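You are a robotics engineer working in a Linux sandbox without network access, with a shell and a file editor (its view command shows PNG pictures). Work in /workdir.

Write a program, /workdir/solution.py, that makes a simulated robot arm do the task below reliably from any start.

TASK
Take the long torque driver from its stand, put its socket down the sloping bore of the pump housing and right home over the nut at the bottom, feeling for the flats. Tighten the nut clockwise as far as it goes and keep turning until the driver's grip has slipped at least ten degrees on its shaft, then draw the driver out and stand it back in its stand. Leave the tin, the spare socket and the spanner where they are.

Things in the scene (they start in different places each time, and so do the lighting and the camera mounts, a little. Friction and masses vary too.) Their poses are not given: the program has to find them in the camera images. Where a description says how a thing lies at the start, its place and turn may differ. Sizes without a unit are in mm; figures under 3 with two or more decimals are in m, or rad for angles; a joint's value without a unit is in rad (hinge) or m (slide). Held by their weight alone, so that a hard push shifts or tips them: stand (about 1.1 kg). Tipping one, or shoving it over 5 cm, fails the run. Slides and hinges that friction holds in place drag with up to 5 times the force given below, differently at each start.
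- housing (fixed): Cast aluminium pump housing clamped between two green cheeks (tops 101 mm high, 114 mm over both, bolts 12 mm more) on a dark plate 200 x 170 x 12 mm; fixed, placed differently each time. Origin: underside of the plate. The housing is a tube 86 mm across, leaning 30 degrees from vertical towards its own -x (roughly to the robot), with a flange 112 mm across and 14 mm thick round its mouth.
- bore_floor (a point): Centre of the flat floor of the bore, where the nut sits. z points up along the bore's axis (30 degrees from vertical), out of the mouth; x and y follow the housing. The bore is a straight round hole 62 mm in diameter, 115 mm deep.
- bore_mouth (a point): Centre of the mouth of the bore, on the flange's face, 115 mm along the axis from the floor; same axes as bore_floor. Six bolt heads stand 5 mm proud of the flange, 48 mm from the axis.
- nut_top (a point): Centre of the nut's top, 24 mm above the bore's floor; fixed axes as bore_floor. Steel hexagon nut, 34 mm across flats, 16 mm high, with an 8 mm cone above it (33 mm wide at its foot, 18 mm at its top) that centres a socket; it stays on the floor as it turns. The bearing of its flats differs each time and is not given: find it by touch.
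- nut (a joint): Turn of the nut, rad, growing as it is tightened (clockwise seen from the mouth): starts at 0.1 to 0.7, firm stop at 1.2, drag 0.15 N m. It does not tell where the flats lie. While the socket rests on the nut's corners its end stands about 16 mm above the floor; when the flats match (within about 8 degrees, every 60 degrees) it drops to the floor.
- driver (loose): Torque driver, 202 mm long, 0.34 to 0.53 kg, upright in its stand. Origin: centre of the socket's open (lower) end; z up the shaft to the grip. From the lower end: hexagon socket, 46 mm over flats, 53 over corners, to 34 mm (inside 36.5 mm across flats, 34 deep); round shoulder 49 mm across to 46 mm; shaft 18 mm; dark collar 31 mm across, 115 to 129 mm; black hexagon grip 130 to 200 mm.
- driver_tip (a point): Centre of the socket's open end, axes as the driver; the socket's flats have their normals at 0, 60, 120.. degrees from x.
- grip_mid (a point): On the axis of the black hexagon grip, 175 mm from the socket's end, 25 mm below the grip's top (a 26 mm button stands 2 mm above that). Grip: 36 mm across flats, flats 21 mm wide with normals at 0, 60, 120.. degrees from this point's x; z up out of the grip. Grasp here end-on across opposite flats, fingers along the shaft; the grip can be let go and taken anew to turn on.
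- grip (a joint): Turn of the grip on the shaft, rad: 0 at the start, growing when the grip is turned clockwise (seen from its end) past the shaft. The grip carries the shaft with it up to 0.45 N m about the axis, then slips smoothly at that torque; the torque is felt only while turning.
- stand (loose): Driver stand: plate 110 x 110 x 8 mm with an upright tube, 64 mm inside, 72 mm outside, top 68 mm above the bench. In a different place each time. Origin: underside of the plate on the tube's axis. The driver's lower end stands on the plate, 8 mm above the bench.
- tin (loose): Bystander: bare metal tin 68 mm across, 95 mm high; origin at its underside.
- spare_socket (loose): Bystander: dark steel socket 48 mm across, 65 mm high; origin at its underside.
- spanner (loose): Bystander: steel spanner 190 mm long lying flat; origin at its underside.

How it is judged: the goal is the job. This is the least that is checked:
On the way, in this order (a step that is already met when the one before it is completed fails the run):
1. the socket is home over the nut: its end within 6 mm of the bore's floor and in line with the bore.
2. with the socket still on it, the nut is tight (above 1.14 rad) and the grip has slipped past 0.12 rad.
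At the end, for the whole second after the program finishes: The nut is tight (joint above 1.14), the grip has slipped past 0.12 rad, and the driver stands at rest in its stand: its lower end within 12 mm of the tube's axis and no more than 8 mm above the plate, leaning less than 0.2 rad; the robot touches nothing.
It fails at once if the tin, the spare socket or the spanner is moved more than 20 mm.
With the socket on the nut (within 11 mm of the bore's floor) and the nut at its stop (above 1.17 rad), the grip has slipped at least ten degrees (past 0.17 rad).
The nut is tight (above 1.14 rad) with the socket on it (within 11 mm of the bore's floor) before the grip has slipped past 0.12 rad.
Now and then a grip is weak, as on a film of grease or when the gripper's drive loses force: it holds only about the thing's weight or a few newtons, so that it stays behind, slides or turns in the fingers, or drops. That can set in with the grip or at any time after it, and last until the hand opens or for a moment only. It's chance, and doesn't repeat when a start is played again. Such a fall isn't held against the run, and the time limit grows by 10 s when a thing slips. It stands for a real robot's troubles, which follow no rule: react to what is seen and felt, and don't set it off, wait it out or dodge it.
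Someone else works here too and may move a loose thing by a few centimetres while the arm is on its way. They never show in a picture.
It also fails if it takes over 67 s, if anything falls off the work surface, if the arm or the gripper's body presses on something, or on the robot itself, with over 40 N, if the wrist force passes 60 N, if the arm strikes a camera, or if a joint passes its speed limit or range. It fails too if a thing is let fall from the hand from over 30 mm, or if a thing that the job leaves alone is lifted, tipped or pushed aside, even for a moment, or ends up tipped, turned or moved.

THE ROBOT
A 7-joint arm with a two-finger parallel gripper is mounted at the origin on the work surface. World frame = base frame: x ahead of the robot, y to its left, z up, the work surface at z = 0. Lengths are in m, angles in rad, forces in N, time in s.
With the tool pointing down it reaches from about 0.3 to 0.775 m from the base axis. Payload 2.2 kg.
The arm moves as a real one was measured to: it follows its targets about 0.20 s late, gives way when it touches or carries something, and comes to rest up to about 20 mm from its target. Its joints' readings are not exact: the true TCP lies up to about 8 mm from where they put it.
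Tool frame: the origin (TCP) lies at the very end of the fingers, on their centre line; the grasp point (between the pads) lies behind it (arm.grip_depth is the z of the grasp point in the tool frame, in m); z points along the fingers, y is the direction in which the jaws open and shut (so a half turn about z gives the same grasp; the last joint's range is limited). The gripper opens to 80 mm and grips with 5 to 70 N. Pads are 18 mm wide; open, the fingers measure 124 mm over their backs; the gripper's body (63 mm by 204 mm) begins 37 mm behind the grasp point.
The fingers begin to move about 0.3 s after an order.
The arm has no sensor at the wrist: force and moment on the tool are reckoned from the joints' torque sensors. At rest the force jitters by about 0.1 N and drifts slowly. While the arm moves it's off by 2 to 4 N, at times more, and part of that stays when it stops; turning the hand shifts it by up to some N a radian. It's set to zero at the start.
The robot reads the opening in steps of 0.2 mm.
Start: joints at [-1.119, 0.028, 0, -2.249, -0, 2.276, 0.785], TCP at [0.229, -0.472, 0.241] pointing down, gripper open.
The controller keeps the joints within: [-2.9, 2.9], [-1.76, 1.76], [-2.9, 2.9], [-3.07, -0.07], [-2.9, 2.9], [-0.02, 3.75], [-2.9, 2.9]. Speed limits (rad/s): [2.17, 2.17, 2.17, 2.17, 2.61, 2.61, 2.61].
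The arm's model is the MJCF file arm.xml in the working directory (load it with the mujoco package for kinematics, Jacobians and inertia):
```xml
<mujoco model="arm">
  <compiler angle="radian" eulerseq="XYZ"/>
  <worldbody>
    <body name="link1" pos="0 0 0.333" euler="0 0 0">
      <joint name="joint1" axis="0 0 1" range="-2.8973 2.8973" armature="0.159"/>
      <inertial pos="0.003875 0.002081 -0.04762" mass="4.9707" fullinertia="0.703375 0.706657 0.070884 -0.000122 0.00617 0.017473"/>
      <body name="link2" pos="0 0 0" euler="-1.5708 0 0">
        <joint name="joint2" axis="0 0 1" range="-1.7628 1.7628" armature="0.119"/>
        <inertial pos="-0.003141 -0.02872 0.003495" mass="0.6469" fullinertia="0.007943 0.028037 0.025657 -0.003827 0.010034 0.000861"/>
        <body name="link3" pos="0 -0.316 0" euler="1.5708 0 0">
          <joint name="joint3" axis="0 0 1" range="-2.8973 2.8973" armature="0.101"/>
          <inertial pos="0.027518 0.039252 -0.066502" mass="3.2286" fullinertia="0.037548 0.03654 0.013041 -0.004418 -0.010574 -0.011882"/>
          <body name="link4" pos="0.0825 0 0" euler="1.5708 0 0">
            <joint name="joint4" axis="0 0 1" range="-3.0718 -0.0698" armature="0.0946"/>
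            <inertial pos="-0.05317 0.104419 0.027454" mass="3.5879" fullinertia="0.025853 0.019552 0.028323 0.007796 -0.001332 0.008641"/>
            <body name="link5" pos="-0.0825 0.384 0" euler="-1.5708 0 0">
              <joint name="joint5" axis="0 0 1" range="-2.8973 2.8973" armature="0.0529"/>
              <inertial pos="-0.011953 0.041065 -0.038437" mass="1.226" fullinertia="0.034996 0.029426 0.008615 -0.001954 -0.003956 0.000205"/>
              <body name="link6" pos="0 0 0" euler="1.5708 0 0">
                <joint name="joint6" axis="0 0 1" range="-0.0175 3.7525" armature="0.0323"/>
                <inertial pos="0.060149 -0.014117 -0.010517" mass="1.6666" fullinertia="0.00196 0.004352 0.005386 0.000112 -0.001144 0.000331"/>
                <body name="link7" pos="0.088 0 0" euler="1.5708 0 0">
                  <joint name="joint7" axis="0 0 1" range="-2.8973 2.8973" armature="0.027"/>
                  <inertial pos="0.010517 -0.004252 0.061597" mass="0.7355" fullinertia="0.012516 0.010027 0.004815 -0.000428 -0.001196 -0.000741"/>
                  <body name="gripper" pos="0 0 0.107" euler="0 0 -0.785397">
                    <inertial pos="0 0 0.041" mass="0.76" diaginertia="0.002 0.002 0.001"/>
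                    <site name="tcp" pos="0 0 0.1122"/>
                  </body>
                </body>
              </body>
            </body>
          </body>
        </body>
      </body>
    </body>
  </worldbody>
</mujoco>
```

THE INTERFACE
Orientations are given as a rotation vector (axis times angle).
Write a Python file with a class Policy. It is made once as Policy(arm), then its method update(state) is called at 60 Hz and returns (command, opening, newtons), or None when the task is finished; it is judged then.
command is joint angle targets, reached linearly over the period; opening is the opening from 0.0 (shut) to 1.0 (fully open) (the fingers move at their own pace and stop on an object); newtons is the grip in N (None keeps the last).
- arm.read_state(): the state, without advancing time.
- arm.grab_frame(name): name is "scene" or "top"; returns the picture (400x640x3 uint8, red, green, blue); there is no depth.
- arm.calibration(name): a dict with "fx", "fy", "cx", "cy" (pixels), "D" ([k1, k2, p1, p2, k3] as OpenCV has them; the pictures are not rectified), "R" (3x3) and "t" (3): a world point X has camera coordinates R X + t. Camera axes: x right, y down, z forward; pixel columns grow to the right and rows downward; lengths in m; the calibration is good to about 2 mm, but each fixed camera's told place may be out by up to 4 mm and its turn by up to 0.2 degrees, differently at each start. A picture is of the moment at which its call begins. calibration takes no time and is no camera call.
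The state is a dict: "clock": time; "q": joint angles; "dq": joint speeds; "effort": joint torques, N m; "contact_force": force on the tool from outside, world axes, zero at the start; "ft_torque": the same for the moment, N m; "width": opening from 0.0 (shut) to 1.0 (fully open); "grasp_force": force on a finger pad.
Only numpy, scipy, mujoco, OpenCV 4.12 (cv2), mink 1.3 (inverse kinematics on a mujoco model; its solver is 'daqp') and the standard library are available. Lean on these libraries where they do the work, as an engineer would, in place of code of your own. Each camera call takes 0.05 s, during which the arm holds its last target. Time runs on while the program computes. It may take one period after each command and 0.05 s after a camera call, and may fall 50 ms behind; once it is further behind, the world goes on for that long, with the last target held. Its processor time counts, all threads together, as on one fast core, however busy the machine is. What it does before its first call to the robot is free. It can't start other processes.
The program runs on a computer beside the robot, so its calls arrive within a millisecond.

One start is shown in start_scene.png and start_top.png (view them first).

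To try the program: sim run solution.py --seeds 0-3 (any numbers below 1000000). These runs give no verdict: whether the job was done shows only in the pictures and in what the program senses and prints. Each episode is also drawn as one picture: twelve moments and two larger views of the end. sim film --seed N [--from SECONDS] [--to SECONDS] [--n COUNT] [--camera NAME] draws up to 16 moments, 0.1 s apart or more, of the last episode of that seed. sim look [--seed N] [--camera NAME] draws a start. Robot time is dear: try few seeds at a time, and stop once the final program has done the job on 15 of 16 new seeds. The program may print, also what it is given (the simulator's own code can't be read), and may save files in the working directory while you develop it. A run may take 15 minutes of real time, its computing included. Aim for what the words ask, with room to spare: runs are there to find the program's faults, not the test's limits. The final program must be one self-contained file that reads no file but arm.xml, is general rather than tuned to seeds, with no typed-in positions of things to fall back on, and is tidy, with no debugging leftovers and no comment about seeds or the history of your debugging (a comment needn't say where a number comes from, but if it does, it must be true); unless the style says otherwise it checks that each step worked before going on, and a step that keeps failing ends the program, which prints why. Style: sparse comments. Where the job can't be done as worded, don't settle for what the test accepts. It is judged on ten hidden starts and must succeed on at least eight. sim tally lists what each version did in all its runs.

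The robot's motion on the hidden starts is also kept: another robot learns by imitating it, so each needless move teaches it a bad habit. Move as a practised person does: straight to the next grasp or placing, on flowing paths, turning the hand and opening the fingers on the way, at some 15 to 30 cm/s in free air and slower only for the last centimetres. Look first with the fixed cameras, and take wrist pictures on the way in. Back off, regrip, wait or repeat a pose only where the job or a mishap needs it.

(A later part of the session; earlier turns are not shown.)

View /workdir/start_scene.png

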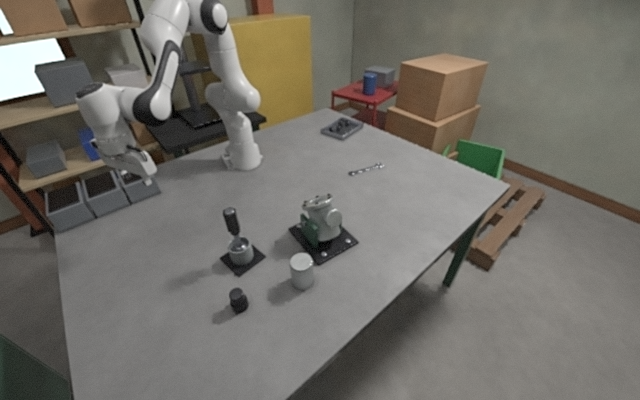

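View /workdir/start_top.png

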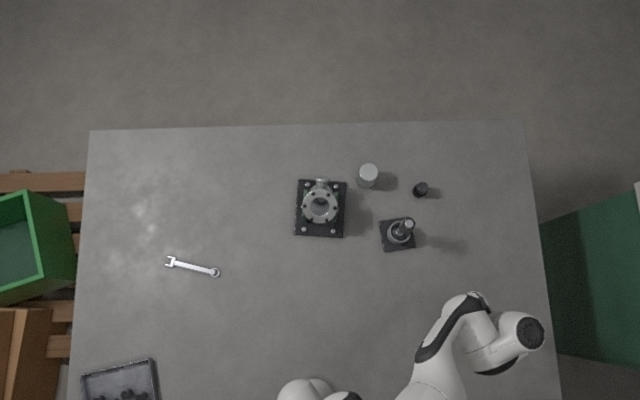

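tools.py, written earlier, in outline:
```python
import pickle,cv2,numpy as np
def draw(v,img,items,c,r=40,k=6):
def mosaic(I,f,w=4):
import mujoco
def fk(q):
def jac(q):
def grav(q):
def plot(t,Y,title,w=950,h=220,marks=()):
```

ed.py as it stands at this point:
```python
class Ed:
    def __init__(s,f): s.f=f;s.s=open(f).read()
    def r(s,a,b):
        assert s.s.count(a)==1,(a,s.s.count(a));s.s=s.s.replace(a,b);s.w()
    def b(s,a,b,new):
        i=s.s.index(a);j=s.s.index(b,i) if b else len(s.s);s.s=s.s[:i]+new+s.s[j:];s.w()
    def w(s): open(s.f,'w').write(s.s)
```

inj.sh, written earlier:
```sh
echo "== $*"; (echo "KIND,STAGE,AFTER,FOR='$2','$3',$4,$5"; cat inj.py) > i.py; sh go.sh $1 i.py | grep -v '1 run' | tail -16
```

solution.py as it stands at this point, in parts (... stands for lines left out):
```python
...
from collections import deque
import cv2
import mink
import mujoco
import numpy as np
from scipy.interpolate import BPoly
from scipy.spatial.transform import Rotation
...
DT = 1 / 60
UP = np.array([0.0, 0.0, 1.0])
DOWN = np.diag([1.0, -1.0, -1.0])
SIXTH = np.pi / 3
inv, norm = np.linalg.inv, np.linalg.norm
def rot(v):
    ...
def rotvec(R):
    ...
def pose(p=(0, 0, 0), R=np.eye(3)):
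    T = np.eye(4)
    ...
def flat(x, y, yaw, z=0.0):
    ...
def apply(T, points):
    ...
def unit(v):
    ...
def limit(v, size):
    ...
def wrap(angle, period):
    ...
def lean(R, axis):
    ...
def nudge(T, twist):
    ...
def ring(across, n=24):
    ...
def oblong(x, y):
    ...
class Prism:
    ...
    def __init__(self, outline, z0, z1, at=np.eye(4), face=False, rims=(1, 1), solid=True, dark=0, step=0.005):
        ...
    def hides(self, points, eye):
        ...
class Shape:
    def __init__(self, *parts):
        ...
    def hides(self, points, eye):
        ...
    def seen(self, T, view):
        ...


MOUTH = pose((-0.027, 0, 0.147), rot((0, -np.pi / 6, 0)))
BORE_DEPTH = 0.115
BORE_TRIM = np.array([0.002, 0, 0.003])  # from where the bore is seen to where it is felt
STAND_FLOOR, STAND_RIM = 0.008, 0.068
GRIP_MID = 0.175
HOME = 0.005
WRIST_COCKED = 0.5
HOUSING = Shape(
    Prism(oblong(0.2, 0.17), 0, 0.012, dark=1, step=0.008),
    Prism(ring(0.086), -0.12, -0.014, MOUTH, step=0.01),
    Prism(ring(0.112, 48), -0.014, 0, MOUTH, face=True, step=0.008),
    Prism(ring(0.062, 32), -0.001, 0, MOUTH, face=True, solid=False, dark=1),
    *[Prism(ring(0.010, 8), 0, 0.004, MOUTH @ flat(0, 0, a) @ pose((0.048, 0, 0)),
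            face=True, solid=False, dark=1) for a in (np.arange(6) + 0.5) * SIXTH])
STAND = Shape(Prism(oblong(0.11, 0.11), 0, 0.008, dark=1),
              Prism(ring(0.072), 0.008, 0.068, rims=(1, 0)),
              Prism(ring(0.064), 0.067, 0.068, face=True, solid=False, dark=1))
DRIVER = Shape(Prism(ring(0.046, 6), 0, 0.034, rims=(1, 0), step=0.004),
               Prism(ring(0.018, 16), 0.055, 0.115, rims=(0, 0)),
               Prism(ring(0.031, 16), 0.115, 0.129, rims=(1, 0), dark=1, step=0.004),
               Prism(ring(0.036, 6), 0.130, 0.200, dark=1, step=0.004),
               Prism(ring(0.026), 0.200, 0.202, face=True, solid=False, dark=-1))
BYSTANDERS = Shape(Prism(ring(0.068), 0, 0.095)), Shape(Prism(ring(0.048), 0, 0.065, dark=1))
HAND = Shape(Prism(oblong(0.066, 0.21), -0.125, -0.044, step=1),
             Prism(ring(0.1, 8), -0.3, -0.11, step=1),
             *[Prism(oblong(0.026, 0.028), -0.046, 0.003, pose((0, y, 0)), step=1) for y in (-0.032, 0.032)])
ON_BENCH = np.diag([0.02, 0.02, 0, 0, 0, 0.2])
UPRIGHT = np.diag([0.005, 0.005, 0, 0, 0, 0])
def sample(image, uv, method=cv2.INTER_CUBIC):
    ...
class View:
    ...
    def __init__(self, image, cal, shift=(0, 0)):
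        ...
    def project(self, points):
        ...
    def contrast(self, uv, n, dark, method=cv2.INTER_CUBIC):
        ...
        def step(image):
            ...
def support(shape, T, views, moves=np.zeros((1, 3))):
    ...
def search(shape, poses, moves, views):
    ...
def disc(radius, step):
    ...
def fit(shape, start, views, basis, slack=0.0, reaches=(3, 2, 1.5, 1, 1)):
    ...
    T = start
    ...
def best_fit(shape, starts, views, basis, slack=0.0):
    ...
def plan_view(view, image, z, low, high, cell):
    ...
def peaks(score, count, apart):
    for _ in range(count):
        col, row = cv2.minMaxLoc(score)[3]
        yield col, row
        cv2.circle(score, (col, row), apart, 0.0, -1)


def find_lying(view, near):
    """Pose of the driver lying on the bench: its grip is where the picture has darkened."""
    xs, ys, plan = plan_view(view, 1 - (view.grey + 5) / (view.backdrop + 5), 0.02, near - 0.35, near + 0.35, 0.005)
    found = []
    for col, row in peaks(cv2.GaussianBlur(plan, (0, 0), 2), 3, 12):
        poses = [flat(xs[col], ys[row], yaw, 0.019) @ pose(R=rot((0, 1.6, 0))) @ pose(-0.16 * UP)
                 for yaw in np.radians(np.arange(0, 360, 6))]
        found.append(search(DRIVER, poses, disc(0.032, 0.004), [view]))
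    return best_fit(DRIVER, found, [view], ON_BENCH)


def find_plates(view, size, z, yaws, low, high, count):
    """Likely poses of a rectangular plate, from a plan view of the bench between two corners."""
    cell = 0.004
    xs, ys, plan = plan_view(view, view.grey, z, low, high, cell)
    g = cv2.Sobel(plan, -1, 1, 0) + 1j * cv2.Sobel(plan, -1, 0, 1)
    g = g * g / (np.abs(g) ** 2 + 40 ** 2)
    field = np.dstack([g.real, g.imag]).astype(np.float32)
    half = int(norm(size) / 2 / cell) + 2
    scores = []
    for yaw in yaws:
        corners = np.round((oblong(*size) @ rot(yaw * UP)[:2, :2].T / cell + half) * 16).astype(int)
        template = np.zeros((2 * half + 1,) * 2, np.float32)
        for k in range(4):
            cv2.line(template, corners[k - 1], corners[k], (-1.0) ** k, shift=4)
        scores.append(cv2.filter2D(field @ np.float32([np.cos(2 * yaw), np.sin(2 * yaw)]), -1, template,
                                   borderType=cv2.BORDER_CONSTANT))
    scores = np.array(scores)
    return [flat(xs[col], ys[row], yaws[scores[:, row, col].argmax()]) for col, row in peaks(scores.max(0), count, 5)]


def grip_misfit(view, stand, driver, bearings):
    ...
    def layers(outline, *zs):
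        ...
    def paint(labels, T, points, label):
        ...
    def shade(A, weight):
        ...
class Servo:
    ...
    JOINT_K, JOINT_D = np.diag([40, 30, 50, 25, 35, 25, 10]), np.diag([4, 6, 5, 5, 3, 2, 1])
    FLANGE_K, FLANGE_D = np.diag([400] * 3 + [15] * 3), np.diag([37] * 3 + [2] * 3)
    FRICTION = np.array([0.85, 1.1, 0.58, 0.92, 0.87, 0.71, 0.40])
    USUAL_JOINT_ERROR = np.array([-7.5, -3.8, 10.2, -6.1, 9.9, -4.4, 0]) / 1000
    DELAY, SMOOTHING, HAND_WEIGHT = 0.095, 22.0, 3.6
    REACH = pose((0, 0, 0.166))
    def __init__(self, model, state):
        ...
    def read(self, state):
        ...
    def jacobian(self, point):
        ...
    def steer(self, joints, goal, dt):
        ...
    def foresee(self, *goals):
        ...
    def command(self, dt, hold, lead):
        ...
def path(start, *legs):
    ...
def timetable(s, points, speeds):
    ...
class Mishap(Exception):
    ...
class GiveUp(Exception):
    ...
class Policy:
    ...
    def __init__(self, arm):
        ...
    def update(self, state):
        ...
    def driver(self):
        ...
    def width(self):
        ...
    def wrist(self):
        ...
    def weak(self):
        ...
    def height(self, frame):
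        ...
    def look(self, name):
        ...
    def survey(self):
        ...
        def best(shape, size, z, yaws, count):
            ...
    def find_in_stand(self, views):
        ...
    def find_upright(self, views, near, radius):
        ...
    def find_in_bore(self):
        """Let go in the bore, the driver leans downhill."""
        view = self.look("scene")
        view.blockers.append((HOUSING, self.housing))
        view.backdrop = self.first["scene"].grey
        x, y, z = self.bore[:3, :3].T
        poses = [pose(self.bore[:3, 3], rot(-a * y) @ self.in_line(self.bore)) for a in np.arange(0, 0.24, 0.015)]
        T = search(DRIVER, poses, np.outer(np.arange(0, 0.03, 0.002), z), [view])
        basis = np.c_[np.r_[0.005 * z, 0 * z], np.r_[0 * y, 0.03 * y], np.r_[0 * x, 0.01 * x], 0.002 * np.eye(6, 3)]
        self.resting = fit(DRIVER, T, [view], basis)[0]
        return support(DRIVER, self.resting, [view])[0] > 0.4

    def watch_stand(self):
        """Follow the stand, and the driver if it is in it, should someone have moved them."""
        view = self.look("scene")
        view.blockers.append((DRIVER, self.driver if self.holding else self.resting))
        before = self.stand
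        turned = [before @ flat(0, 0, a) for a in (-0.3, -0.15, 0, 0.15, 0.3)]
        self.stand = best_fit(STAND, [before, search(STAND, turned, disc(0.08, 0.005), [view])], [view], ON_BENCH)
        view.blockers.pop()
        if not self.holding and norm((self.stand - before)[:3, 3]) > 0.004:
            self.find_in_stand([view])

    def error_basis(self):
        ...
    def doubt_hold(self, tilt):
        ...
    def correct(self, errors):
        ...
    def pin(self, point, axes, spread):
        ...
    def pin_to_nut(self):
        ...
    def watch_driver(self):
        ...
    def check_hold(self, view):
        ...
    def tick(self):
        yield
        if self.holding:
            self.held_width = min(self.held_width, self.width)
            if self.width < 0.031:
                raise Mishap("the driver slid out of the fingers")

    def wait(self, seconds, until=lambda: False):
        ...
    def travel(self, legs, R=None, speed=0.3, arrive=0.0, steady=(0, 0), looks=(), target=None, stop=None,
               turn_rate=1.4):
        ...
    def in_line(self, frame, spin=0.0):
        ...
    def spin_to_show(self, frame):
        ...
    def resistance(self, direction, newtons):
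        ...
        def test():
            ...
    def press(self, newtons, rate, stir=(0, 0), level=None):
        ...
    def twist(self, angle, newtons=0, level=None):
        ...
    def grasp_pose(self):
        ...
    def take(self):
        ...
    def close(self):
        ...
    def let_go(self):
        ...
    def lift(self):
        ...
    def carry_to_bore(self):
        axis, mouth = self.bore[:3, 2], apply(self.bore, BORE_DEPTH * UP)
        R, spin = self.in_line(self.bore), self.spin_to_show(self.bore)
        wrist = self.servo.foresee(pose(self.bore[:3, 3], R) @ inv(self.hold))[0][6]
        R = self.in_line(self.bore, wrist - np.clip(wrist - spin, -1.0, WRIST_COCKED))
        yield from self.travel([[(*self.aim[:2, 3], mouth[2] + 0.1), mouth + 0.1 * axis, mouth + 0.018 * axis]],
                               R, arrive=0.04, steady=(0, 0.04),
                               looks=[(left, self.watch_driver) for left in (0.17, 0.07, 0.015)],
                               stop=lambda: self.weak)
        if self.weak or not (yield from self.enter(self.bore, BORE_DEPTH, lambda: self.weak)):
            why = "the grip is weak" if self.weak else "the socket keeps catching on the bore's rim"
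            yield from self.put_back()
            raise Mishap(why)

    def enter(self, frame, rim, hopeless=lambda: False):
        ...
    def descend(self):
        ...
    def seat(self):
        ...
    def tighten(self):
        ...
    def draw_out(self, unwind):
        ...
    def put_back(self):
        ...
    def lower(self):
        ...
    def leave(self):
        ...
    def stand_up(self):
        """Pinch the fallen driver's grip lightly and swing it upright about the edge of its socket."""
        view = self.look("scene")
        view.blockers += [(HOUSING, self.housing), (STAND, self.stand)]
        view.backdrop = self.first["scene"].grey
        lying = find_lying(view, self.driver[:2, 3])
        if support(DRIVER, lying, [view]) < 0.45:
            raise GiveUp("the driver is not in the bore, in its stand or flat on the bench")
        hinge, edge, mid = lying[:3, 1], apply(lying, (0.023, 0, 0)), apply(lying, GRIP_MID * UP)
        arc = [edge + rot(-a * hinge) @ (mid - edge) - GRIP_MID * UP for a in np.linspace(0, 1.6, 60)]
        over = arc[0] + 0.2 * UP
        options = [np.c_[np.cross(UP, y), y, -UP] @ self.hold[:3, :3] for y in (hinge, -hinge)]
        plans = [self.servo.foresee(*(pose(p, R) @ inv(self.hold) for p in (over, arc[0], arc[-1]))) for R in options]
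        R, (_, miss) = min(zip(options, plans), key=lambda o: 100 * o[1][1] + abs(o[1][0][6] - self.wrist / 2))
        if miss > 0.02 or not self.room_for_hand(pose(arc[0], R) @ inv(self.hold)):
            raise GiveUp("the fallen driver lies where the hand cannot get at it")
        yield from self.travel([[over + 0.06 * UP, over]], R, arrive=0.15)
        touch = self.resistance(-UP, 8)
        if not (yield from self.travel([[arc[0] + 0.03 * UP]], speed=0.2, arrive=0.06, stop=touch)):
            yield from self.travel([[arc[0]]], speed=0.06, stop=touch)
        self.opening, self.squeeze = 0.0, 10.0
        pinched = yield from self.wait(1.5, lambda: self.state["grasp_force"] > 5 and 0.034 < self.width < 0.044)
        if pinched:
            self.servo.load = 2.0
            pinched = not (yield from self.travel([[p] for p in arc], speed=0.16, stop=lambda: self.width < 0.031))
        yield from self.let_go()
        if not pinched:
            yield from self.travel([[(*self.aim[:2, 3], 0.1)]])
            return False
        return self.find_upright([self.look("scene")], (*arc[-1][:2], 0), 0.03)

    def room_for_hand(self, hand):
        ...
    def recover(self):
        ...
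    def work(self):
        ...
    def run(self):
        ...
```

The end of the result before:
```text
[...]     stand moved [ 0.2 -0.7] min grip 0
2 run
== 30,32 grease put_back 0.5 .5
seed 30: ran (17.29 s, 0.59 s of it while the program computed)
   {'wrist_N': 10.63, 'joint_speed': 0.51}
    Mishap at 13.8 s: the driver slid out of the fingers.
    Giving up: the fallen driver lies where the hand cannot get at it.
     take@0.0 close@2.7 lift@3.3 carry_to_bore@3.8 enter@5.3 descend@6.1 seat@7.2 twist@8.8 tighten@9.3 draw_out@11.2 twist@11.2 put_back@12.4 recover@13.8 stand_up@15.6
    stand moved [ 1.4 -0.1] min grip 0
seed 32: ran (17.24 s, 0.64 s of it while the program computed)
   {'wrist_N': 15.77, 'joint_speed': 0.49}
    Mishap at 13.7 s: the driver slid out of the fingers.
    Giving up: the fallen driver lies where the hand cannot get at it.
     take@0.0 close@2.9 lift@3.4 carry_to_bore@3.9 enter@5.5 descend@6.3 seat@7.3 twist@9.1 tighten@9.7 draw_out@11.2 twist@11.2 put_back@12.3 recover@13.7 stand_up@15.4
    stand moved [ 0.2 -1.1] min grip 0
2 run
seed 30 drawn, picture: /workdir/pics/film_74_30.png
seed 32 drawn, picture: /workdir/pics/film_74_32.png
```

```bash
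cd /workdir; cat > ly.py <<'E'
from solution import *;from tools import *
np.set_printoptions(precision=3,suppress=True);I=[]
for s in(30,32):
    d=pickle.load(open(f'data/r{s}.pkl','rb'));ps=d['pics'];mk=lambda p:View(np.dstack([p['im']]*3),p['cal'],p['shift']);v=mk(ps[-1]);V=[mk(p) for p in ps[:2]];v.backdrop=V[1].grey
    L=find_lying(v,ps[-1]['driver'][:2,3]);mid=apply(L,UP*.175);print(mid,L[:3,2],support(DRIVER,L,[v]),d['housing'][:2,3],d['stand'][:2,3],d['L'][-1]['q'])
    sv=Servo(mujoco.MjModel.from_xml_path('arm.xml'),d['L'][-1]);it=[(DRIVER,L)]
    for y in(L[:3,1],-L[:3,1]):R=np.c_[np.cross(UP,y),y,-UP];print(sv.foresee(pose(mid+.2*UP,R),pose(mid,R)))
    for sh in BYSTANDERS:
        T=fit(sh,search(sh,[flat(*mid[:2],0)],disc(.16,.005),V[:1]),V,ON_BENCH,.3)[0];print(T[:2,3],support(sh,T,V),apply(inv(pose(mid,R)),T[:3,3]));it.append((sh,T))
    I.append(draw(v,np.dstack([ps[-1]['im']]*3),it,mid,70,5))
mosaic(I,'a.png',2)
E
python ly.py; sim film --seed 29 --from 6 --to 15.5 --n 12
```

View /workdir/a.png

```text
[ 0.25  -0.104  0.019] [-0.958  0.284 -0.029] [0.626] [0.533 0.073] [ 0.479 -0.223] [-0.426  0.003 -0.015 -2.225  0.002  2.253  0.722]
(array([-0.185,  0.195, -0.001, -2.992,  0.632,  3.158,  0.254]), np.float64(0.04015752061258175))
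(array([-1.651, -1.212,  1.882, -2.901,  1.807,  1.974,  2.795]), np.float64(0.22315781141968513))
[ 0.39  -0.175] [0.256] [-0.154 -0.028  0.019]
[ 0.168 -0.23 ] [0.079] [ 0.043 -0.144  0.019]
[ 0.556 -0.085  0.019] [-0.999  0.034 -0.029] [0.629] [0.571 0.148] [ 0.51  -0.157] [-0.294  0.024 -0.011 -2.176 -0.001  2.201 -0.345]
(array([-0.143,  0.574, -0.007, -2.142,  0.009,  2.716,  0.662]), np.float64(3.617003009243613e-05))
(array([-0.141,  0.574, -0.009, -2.142,  0.012,  2.716, -2.482]), np.float64(4.661809532408416e-05))
[ 0.514 -0.154] [0.529] [ 0.04  -0.071  0.019]
[ 0.535 -0.113] [0.429] [ 0.02  -0.029  0.019]
picture: /workdir/pics/part_12_29.png
```

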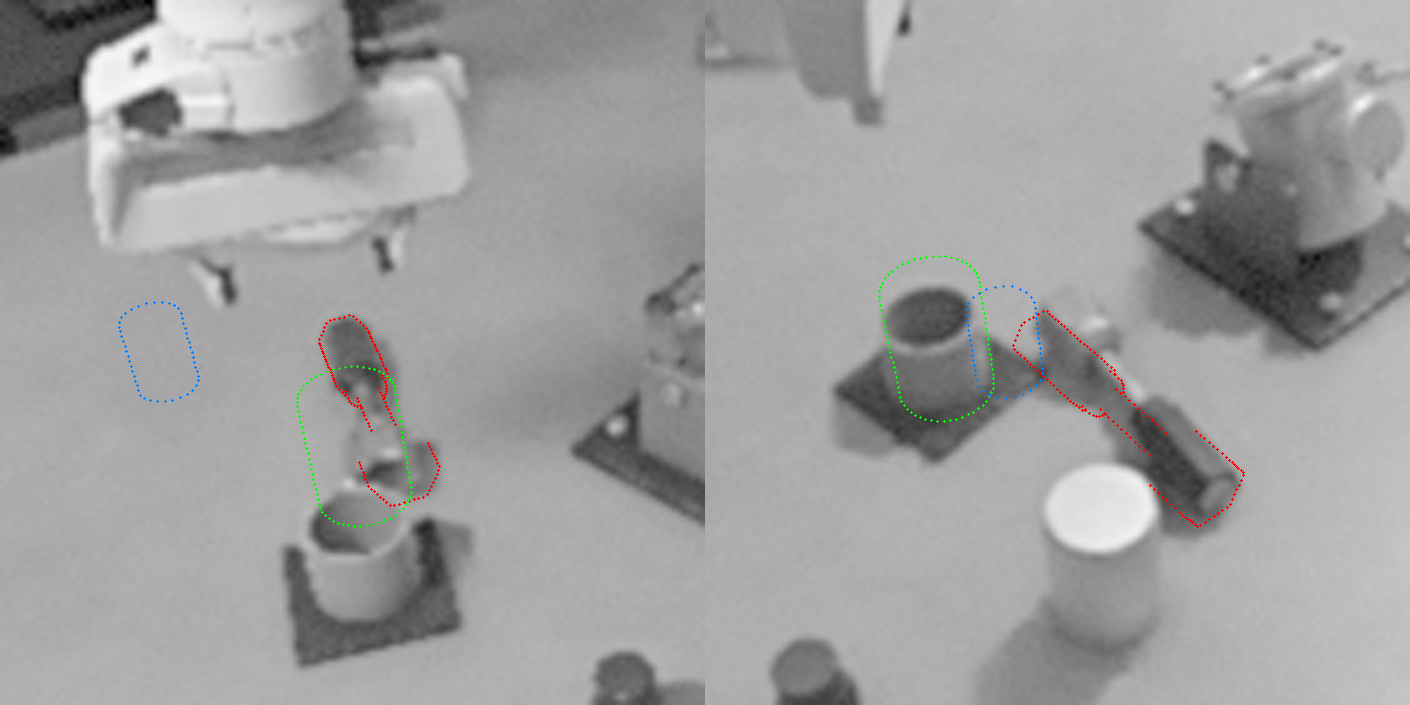

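```bash
cd /workdir; python - <<'E'
from ed import Ed
e=Ed('vis.py')
e.b('def find_lying','def find_plates','''def find_lying(views, near):
    """Pose of the driver lying on the bench: its grip is where the first view has darkened."""
    darker = 1 - (views[0].grey + 5) / (views[0].backdrop + 5)
    xs, ys, plan = plan_view(views[0], darker, 0.02, near - 0.35, near + 0.35, 0.005)
    plan, found = cv2.GaussianBlur(plan, (0, 0), 2), []
    for col, row in peaks(plan, 3, 12):
        poses = [flat(xs[col], ys[row], yaw, 0.019) @ pose(R=rot((0, LYING, 0))) @ pose(-0.16 * UP)
                 for yaw in np.radians(np.arange(0, 360, 6))]
        T = fit(DRIVER, search(DRIVER, poses, disc(0.032, 0.004), views), views, ON_BENCH, 0.3)[0]
        found.append((support(DRIVER, T, views)[0] + plan[row, col], T))
    return max(found, key=lambda f: f[0])[1]


''')
e.r('HOME = 0.005\nWRIST_COCKED = 0.5\n','HOME = 0.005  # greatest height above the bore\'s floor that counts as home\nLYING = 1.6  # lean of the driver flat on the bench\nWRIST_COCKED = 0.5  # greatest angle of joint 7 that leaves room to tighten\n')
e=Ed('job.py')
e.b('''        view = self.look("scene")
        view.blockers += [(HOUSING, self.housing), (STAND, self.stand)]
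        view.backdrop''','            raise GiveUp("the driver is not in the bore','''        views = []
        for name in ("scene", "top"):
            views.append(self.look(name))
            views[-1].blockers += [(HOUSING, self.housing), (STAND, self.stand)]
            views[-1].backdrop = self.first[name].grey
        lying = find_lying(views, self.driver[:2, 3])
        if support(DRIVER, lying, views[:1]) < 0.4:
''')
e.r('''        if self.weak or not (yield from self.enter''','''        if self.weak or not (yield from self.enter''')
e.r('''            if self.width < 0.031:
                raise Mishap("the driver slid''','''            if self.width < 0.031:
                raise Mishap("the driver slid''')
E
sh inj.sh 32,33 grease put_back 0.5 .5; awk 'length>120{print FILENAME":"FNR}' solution.py; sed -n '/^class Servo/,$p' solution.py | head -420
```

View /workdir/pics/part_12_29.png

```text
== 32,33 grease put_back 0.5 .5
seed 32: ran (17.52 s, 1.04 s of it while the program computed)
   {'wrist_N': 15.89, 'joint_speed': 0.49}
    Mishap at 13.6 s: the driver slid out of the fingers.
    Giving up: the fallen driver lies where the hand cannot get at it.
     take@0.0 close@2.9 lift@3.4 carry_to_bore@3.9 enter@5.5 descend@6.3 seat@7.4 twist@9.0 tighten@9.6 draw_out@11.0 twist@11.0 put_back@12.1 recover@13.6 stand_up@15.3
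    stand moved [ 0.1 -1. ] min grip 0
seed 33: ran (17.73 s, 1.1 s of it while the program computed)
   {'wrist_N': 14.17, 'joint_speed': 0.5}
    Mishap at 13.7 s: the driver slid out of the fingers.
    Giving up: the fallen driver lies where the hand cannot get at it.
     take@0.0 close@2.5 lift@3.1 carry_to_bore@3.6 enter@5.4 descend@6.2 seat@7.3 twist@8.2 tighten@8.9 draw_out@11.1 twist@11.1 put_back@12.3 recover@13.7 stand_up@15.5
    stand moved [1.3 0. ] min grip 0
2 run
class Servo:
    """Turns hand poses into joint targets. The arm acts as springs and dampers at the joints and
    at the flange, with dry friction; the targets are offset to cancel these and the load."""

    JOINT_K, JOINT_D = np.diag([40, 30, 50, 25, 35, 25, 10]), np.diag([4, 6, 5, 5, 3, 2, 1])
    FLANGE_K, FLANGE_D = np.diag([400] * 3 + [15] * 3), np.diag([37] * 3 + [2] * 3)
    FRICTION = np.array([0.85, 1.1, 0.58, 0.92, 0.87, 0.71, 0.40])
    USUAL_JOINT_ERROR = np.array([-7.5, -3.8, 10.2, -6.1, 9.9, -4.4, 0]) / 1000
    DELAY, SMOOTHING, HAND_WEIGHT = 0.095, 22.0, 3.6
    REACH = pose((0, 0, 0.166))

    def __init__(self, model, state):
        # The wrist is nearly straight in the bore. Steering a point at the socket's end lets
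        # a little tilt be traded against large swings of joint 5.
        model.site("tcp").pos += self.REACH[:3, 3]
        self.model = model
        self.plan, self.real = mink.Configuration(model), mink.Configuration(model)
        self.reach = mink.FrameTask("tcp", "site", 1.0, 0.1)
        self.tasks = [self.reach, mink.PostureTask(model, [0, 0, 0.08, 0, 0, 0, 0], gain=0.05),
                      mink.PostureTask(model, [0, 0, 0, 0, 0.008, 0, 0], gain=0.3)]
        for task in self.tasks[1:]:
            task.set_target(np.zeros(7))
        self.limits = [mink.ConfigurationLimit(model, min_distance_from_limits=0.08),
                       mink.VelocityLimit(model, {f"joint{i}": 1.7 for i in range(1, 8)})]
        self.joint_error, self.base_error = self.USUAL_JOINT_ERROR.copy(), np.zeros(3)
        self.q, self.dq = np.array(state["q"]), np.zeros(7)
        self.bias = np.array([0, -0.3, -0.4, 0, 0, 0.1, 0])
        self.past = deque([(state["clock"], *self.q, *self.q)], 12)
        self.plan.update(self.q + self.joint_error)
        self.read(state)
        self.goal = self.hand
        self.yielding, self.push, self.load = False, np.zeros(3), 0.0

    def read(self, state):
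        self.state = state
        self.real.update(state["q"] + self.joint_error)
        site = self.real.get_transform_frame_to_world("tcp", "site").as_matrix()
        self.hand = pose(self.base_error) @ site @ inv(self.REACH)
        J = self.flange = self.jacobian([0, 0, -0.1122])
        self.K = self.JOINT_K + J.T @ self.FLANGE_K @ J
        self.D = self.JOINT_D + J.T @ self.FLANGE_D @ J
        times, *columns = np.array(self.past).T
        due = np.array([np.interp(state["clock"] - self.DELAY, times, c) for c in columns])
        self.error = due[:7] - state["q"]
        self.wrist_torque = self.K[6] @ (due[7:] - state["q"]) - self.D[6] @ state["dq"]

    def jacobian(self, point):
        """Of a point given in the hand's frame, in world axes."""
        J = np.zeros((6, 7))
        mujoco.mj_jac(self.model, self.real.data, J[:3], J[3:], apply(self.hand, point) - self.base_error,
                      self.model.body("gripper").id)
        return J

    def steer(self, joints, goal, dt):
        self.reach.set_target(mink.SE3.from_matrix(pose(-self.base_error) @ goal @ self.REACH))
        joints.integrate_inplace(mink.solve_ik(joints, self.tasks, dt, "daqp", 1e-5, limits=self.limits), dt)

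    def foresee(self, *goals):
        """The joint angles after going through the hand poses, and the worst miss on the way."""
        joints, miss = mink.Configuration(self.model, self.plan.q), 0.0
        for goal in goals:
            for _ in range(12):
                self.steer(joints, goal, 0.15)
            miss = max(miss, norm(self.reach.compute_error(joints)))
        return joints.q, miss

    def command(self, dt, hold, lead):
        """The next targets, `lead` seconds ahead to bridge the hold during a camera call."""
        self.steer(self.plan, self.goal, dt)
        steps, before = max(1, round(4 * dt / DT)), self.dq.copy()
        for _ in range(steps):
            pull = self.SMOOTHING * (self.plan.q - self.joint_error - self.q) - 2 * self.dq
            self.dq += self.SMOOTHING * pull * dt / steps
            self.q += self.dq * dt / steps
        error = np.zeros(7) if self.yielding else self.error.clip(-0.01, 0.01)
        self.bias = (self.bias + 2 / (1 + 3 * norm(self.dq)) * dt * self.K @ error).clip(-2, 2)
        torque = (self.real.get_inertia_matrix() @ (self.dq - before) / dt + self.D @ self.dq + self.bias
                  + 0.9 * self.FRICTION * np.tanh(self.dq / 0.015 + error / 0.003)
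                  + self.flange[2] * self.HAND_WEIGHT + self.jacobian(apply(hold, 0.1 * UP))[2] * self.load
                  + self.push @ self.jacobian(hold[:3, 3])[:3])
        target = self.q + 0.4 * error + np.linalg.solve(self.K, torque)
        self.past.append((self.state["clock"], *self.q, *target))
        low, high = self.model.jnt_range.T
        return (target + lead * self.dq).clip(low + 0.03, high - 0.03)


def path(start, *legs):
    """Points a millimetre apart along Bezier legs, each given by its control points after the first."""
    points = np.array([start])
    for leg in legs:
        curve = BPoly(np.array([points[-1], *leg])[:, None], [0, 1])
        points = np.vstack([points, curve(np.linspace(0, 1, 400))])
    s = np.r_[0, norm(np.diff(points, axis=0), axis=1).cumsum()]
    even = np.linspace(0, s[-1] + 1e-4, max(int(s[-1] / 0.001), 30))
    return even, np.array([np.interp(even, s, x) for x in points.T]).T


def timetable(s, points, speeds):
    """Times along a path that keep within the speeds and within the acceleration limit."""
    accel = 0.8
    bend = norm(np.gradient(np.gradient(points, s, axis=0), s, axis=0), axis=1)
    bend[-3:] = 0
    v2 = np.minimum(speeds ** 2, accel / (bend + 1e-6))
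    v2 = np.minimum.accumulate(v2 - 2 * accel * s) + 2 * accel * s
    v2 = np.minimum.accumulate((v2 + 1.2 * accel * s)[::-1])[::-1] - 1.2 * accel * s
    v = np.sqrt(v2.clip(1e-10))
    return np.r_[0, (2 * np.diff(s) / (v[1:] + v[:-1])).cumsum()]


# ---------------------------------------------------------------- the job

class Mishap(Exception):
    """A step failed; the driver is to be taken anew."""


class GiveUp(Exception):
    """The job cannot go on."""


class Policy:
    """Each step is a generator that sets `aim`, the wanted pose of the driver, once per period."""

    def __init__(self, arm):
        model = mujoco.MjModel.from_xml_path("arm.xml")
        self.arm = arm
        self.state = arm.read_state()
        self.servo = Servo(model, self.state)
        self.proper_hold = pose((0, 0, GRIP_MID + arm.grip_depth), DOWN @ rot(UP * SIXTH / 2))
        self.hold = self.eased_hold = self.proper_hold
        # Covariance of the errors of the joints (7), the base (3), the hold's place (3) and its tilt (2).
        self.doubt = np.diag([0.0025] * 7 + [0.002, 0.002, 0.001] + [1] * 5) ** 2
        self.aim = self.driver
        self.place = "stand"
        self.holding = self.slipped = self.tight = self.felt_stop = False
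        self.opening, self.squeeze, self.held_width, self.turned = 1.0, 70.0, 0.0, 0.0
        self.force = np.zeros(3)
        self.dt, self.speed, self.lead = DT, 0.0, 0.0
        self.first = {}
        self.job = self.run()

    def update(self, state):
        self.dt = float(np.clip(state["clock"] - self.state["clock"], DT, 0.07))
        self.state, self.lead = state, 0.0
        self.servo.read(state)
        self.force += 0.25 * (state["contact_force"] - self.force)
        try:
            next(self.job)
        except StopIteration:
            return None
        except GiveUp as why:
            print(f"Giving up: {why}.")
            return None
        change = self.hold @ inv(self.eased_hold)
        self.eased_hold = pose(limit(change[:3, 3], 0.06 * self.dt),
                               rot(limit(rotvec(change[:3, :3]), 0.5 * self.dt))) @ self.eased_hold
        self.servo.goal = self.aim @ inv(self.eased_hold)
        return self.servo.command(self.dt, self.hold, self.lead), self.opening, self.squeeze

    @property
    def driver(self):
        """Pose of the driver in the hand, or where the open hand would hold it."""
        return self.servo.hand @ self.hold

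    @property
    def width(self):
        return 0.08 * self.state["width"]

    @property
    def wrist(self):
        return self.state["q"][6]

    @property
    def weak(self):
        return self.slipped or self.state["grasp_force"] < 30 or self.width > self.held_width + 0.0015

    def height(self, frame):
        return apply(inv(frame), self.driver[:3, 3])[2]

    # ---- looking

    def look(self, name):
        shift = self.first[name].shift if name in self.first else (0, 0)
        view = View(self.arm.grab_frame(name), self.arm.calibration(name), shift)
        view.blockers = [(HAND, self.servo.hand)]
        self.lead = 0.05
        return view

    def survey(self):
        self.first = {name: self.look(name) for name in ("top", "scene")}
        views = list(self.first.values())

        def best(shape, size, z, yaws, count):
            plates = find_plates(views[0], size, z, np.radians(yaws), (0.2, -0.6), (0.9, 0.6), count)
            return best_fit(shape, plates, views, ON_BENCH, 0.5)

        self.housing = best(HOUSING, (0.2, 0.17), 0.012, np.arange(-48, 49, 6), 2)
        self.housing, u, _ = fit(HOUSING, self.housing, views, ON_BENCH, 1.0)
        views[0].shift, views[1].shift = u[6:8], u[8:10]
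        self.bore = self.housing @ MOUTH @ pose(BORE_TRIM - BORE_DEPTH * UP)
        self.stand = best(STAND, (0.11, 0.11), STAND_FLOOR, np.arange(-45, 45, 7.5), 6)
        self.first_stand = self.stand
        if min(support(HOUSING, self.housing, views), support(STAND, self.stand, views)) < 0.45:
            raise GiveUp("the housing or the stand is not to be seen")
        if not self.find_in_stand(views):
            raise GiveUp("the driver is not to be seen in its stand")

    def find_in_stand(self, views):
        return self.find_upright(views, apply(self.stand, STAND_FLOOR * UP), 0.012)

    def find_upright(self, views, near, radius):
        for v in views:
            v.blockers.append((STAND, self.stand))
        T = search(DRIVER, [pose(near)], disc(radius, 0.002), views)
        T = fit(DRIVER, T, views, UPRIGHT)[0]
        bearings = np.radians(np.arange(-30, 30, 4))
        misfit = sum(grip_misfit(v, self.stand, fit(DRIVER, T, [v], UPRIGHT)[0], bearings) for v in views)
        self.resting = T @ flat(0, 0, bearings[misfit.argmin()])
        return support(DRIVER, self.resting, views)[0] > 0.45

    def find_in_bore(self):
        """Let go in the bore, the driver leans downhill."""
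        view = self.look("scene")
        view.blockers.append((HOUSING, self.housing))
        view.backdrop = self.first["scene"].grey
        x, y, z = self.bore[:3, :3].T
        poses = [pose(self.bore[:3, 3], rot(-a * y) @ self.in_line(self.bore)) for a in np.arange(0, 0.24, 0.015)]
        T = search(DRIVER, poses, np.outer(np.arange(0, 0.03, 0.002), z), [view])
        basis = np.c_[np.r_[0.005 * z, 0 * z], np.r_[0 * y, 0.03 * y], np.r_[0 * x, 0.01 * x], 0.002 * np.eye(6, 3)]
        self.resting = fit(DRIVER, T, [view], basis)[0]
        return support(DRIVER, self.resting, [view])[0] > 0.4

    def watch_stand(self):
        """Follow the stand, and the driver if it is in it, should someone have moved them."""
        view = self.look("scene")
        view.blockers.append((DRIVER, self.driver if self.holding else self.resting))
        before = self.stand
        turned = [before @ flat(0, 0, a) for a in (-0.3, -0.15, 0, 0.15, 0.3)]
        self.stand = best_fit(STAND, [before, search(STAND, turned, disc(0.08, 0.005), [view])], [view], ON_BENCH)
        view.blockers.pop()
        if not self.holding and norm((self.stand - before)[:3, 3]) > 0.004:
            self.find_in_stand([view])

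    def error_basis(self):
        """Twist of the held driver, about its tip, for a unit of each error in `doubt`."""
        R, lever = self.servo.hand[:3, :3], self.driver[:3, 3] - self.servo.hand[:3, 3]
        return np.c_[self.servo.jacobian(self.hold[:3, 3]), np.eye(6, 3), np.eye(6, 3) @ R,
                     np.r_[np.cross(R.T[:2], lever).T, R[:, :2]]]

    def doubt_hold(self, tilt):
        self.doubt[10:], self.doubt[:, 10:] = 0, 0
        self.doubt[10:, 10:] = np.diag([0.005, 0.0003, 0.005, 0.004, tilt]) ** 2

    def correct(self, errors):
        self.servo.joint_error += errors[:7]
        self.servo.base_error += errors[7:10]
        self.hold = pose(errors[10:13], rot((*errors[13:], 0))) @ self.hold
        self.servo.read(self.state)

    def pin(self, point, axes, spread):
        """Refine the errors, knowing that along the axes the driver's tip is level with the point."""
        B = axes @ self.error_basis()[:3]
        gain = self.doubt @ B.T @ inv(B @ self.doubt @ B.T + np.diag(spread) ** 2)
        self.correct(gain @ axes @ (point - self.driver[:3, 3]))
        self.doubt -= gain @ B @ self.doubt

    def pin_to_nut(self):
        """The seated socket is on the bore's axis, however the driver has rocked between the pads."""
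        before = self.driver
        self.doubt[14, 14] += 0.02 ** 2
        self.pin(self.bore[:3, 3], self.bore[:3, :2].T, [0.002, 0.002])
        self.aim, self.eased_hold = self.driver @ inv(before) @ self.aim, self.hold

    def watch_driver(self):
        """Refine the arm's and the hold's errors from a picture of the driver in the hand."""
        view = self.look("scene")
        view.blockers += [(HOUSING, self.housing), (STAND, self.stand)]
        if norm((self.driver - self.first_stand)[:2, 3]) > 0.1:
            view.backdrop = self.first["scene"].grey
        self.check_hold(view)
        if self.weak:
            self.doubt_hold(0.03)
        root = np.linalg.cholesky(self.doubt + np.diag([0.0005] * 7 + [0.0002] * 6 + [0.002] * 2) ** 2)
        _, u, cov = fit(DRIVER, self.driver, [view], self.error_basis() @ root, 0.2, (2, 1.5, 1, 0.8))
        self.correct(root @ u[:15])
        self.doubt = root @ cov[:15, :15] @ root.T

    def check_hold(self, view):
        """Notice if the driver has slid or swung between the pads, and take up its new hold."""
        hand, T = self.servo.hand, self.driver
        basis = self.error_basis()[:, [7, 8, 9, 13, 14]] * [0.003, 0.003, 0.003, 0.005, 0.015]
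        swung = [hand @ pose(R=rot((0, a, 0))) @ self.hold for a in np.linspace(-0.56, 0.56, 15)]
        moves = np.mgrid[-0.006:0.007:0.003, 0:1, -0.012:0.03:0.003].reshape(3, -1).T @ hand[:3, :3].T
        same, other = (fit(DRIVER, S, [view], basis, 0, (2, 1))[0] for S in (T, search(DRIVER, swung, moves, [view])))
        if support(DRIVER, other, [view]) < max(0.4, support(DRIVER, same, [view]) + 0.08):
            other = same
        lowest = DRIVER.seen(T, view)[0][:, 2].min(initial=GRIP_MID) * UP
        if norm(view.project(apply(other, lowest)) - view.project(apply(T, lowest))) > 2:
            self.hold, self.slipped = inv(hand) @ other, True

    # ---- moving

    def tick(self):
        yield
        if self.holding:
            self.held_width = min(self.held_width, self.width)
            if self.width < 0.031:
                raise Mishap("the driver slid out of the fingers")

    def wait(self, seconds, until=lambda: False):
        end = self.state["clock"] + seconds
        while self.state["clock"] < end and not until():
            yield from self.tick()
        return until()

    def travel(self, legs, R=None, speed=0.3, arrive=0.0, steady=(0, 0), looks=(), target=None, stop=None,
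               turn_rate=1.4):
        """Take `aim` along Bezier legs, turning to R except over the `steady` first and last lengths.
        `looks` are (distance to go, action) pairs; the path shifts as the point target() does.
        Returns True if stop() cut it short."""
        s, points = path(self.aim[:3, 3], *legs)
        R0 = self.aim[:3, :3]
        turn = np.zeros(3) if R is None else rotvec(R @ R0.T)
        share = np.interp(s, [min(steady[0], 0.3 * s[-1]), max(s[-1] - steady[1], 0.7 * s[-1])], [0, 1])
        share = share ** 2 * (3 - 2 * share)
        speeds = np.minimum(speed, turn_rate / (norm(turn) * np.gradient(share, s) + 1e-6))
        speeds[0], speeds[-1] = self.speed, arrive
        times = timetable(s, points, speeds)
        looks, origin, shift = list(looks), target() if target else 0, np.zeros(3)
        t, behind, due, self.speed = 0.0, 0.0, None, 0.0
        while t < times[-1] or behind > 0.002 or due:
            if due:
                due()
            if target:
                shift += limit(target() - origin - shift, 0.12 * self.dt)
                behind = norm(target() - origin - shift)
            t += self.dt * (0.2 if behind > 0.004 and times[-1] - t < 0.3 + behind / 0.12 else 1)
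            *p, k, done = (np.interp(t, times, x) for x in (*points.T, share, s))
            self.aim = pose(p + shift, rot(k * turn) @ R0)
            due = looks.pop(0)[1] if looks and s[-1] - done <= looks[0][0] else None
            self.lead += 0.03 if due else 0
            yield from self.tick()
            if stop and stop():
                return True
        self.speed = arrive
        return False

    def in_line(self, frame, spin=0.0):
        """The present orientation, stood on the frame's axis and turned anticlockwise about it."""
        return rot(spin * frame[:3, 2]) @ rot(lean(self.aim, frame[:3, 2])) @ self.aim[:3, :3]

    def spin_to_show(self, frame):
        """Least spin that leaves the jaws roughly along the scene camera's ray, so that it can see
        how the driver sits across the pads."""
        ray = self.hold[:3, :3] @ self.in_line(frame).T @ (frame[:3, 3] - self.first["scene"].eye)
        spin = wrap(np.arctan2(-ray[0], ray[1]), np.pi)
        return np.clip(spin, -0.5, 0.5) - spin

    def resistance(self, direction, newtons):
        """A test for whether something has stopped a move in the direction."""
        zero = self.force.copy()

        def test():
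            along = direction @ self.servo.jacobian(np.zeros(3))[:3]
            lag, opposed = along @ self.servo.error, (zero - self.force) @ direction > newtons
            return along @ self.state["dq"] < 0.01 and lag > (0.002 if opposed else 0.004 + newtons / 600)
        return test

    def press(self, newtons, rate, stir=(0, 0), level=None):
        """For one period, bear on the driver down the bore (or keep it at a level) and turn it
        clockwise, giving way sideways."""
        self.servo.push += limit(self.bore[:3, :3] @ (*stir, -newtons) - self.servo.push, 100 * self.dt)
        tip, aim = (apply(inv(self.bore), T[:3, 3]) for T in (self.driver, self.aim))
        rise = np.clip(15 * ((tip[2] - 0.004 if level is None else level) - aim[2]), -0.025, 0.04)
        twist = np.array([[*(tip - aim)[:2], rise], [0, 0, -rate]]) @ self.bore[:3, :3].T
        self.aim = nudge(self.aim, twist.ravel() * self.dt)
        yield from self.tick()
        if rate > 0 and self.servo.plan.q[6] > 2.72:
            raise Mishap("the wrist can turn no further")

    def twist(self, angle, newtons=0, level=None):
        for _ in range(round(abs(angle) / 0.7 / DT)):
            yield from self.press(newtons, 0.7 * np.sign(angle), level=level)

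    # ---- steps

    def grasp_pose(self):
        """Aim for the open hand: on the grip, facing a pair of flats that leaves the wrist room to turn."""
        mid, here = apply(self.resting, GRIP_MID * UP), apply(self.aim, GRIP_MID * UP)
        wrist = self.servo.plan.q[6] + np.arctan2(mid[1], mid[0]) - np.arctan2(here[1], here[0])
        most = 2.1 if self.tight else WRIST_COCKED - 0.4 + self.turned
        spin = np.clip(wrist - np.clip(wrist, -0.5, most), -2.5, 2.5)
        R = self.resting[:3, :3].T @ self.in_line(self.resting, spin)
        R = self.in_line(self.resting, spin - wrap(np.arctan2(R[1, 0], R[0, 0]), SIXTH))
        if self.place == "bore":
            upright = lean(R, self.bore[:3, 2])
            R = rot(upright - limit(upright, 0.06)) @ R
        return pose(mid - GRIP_MID * R[:, 2], R)

    def take(self):
        G = self.grasp_pose()
        p, axis = G[:3, 3], G[:3, 2]
        fingers = apply(inv(G) @ self.aim, GRIP_MID * UP) - GRIP_MID * UP
        if fingers[2] > 0.025 or norm(fingers[:2]) > 0.045:
            looks = [(0.16, self.watch_stand), (0.012, self.watch_stand)] if self.place == "stand" else []
            over, before = 0.05 + min(0.06, norm(fingers[:2])), self.resting
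            yield from self.travel([[p + over * axis, p + 0.05 * axis]], G[:3, :3], arrive=0.09,
                                   steady=(0, 0.01), looks=looks, target=lambda: self.resting[:3, 3])
            moved = self.resting @ inv(before)
            p = apply(moved, p)
            R = rot(UP * wrap(np.arctan2(moved[1, 0], moved[0, 0]), SIXTH)) @ G[:3, :3]
            touch = self.resistance(-axis, 6)
            if (yield from self.travel([[p + 0.01 * axis]], R, 0.09, 0.06, stop=touch)):
                yield from self.travel([[p + 0.06 * axis]])
                raise Mishap("the fingers met something on the way to the grip")
            self.opening = 0.0
            yield from self.travel([[p]], speed=0.06, stop=touch)
        else:
            upright = rot(lean(G, self.aim[:3, 2])) @ G[:3, :3]
            yield from self.travel([[p + GRIP_MID * (axis - upright[:, 2])]], upright, 0.06, steady=(0.01, 0))
            yield from self.travel([[p]], G[:3, :3], turn_rate=0.2)
```

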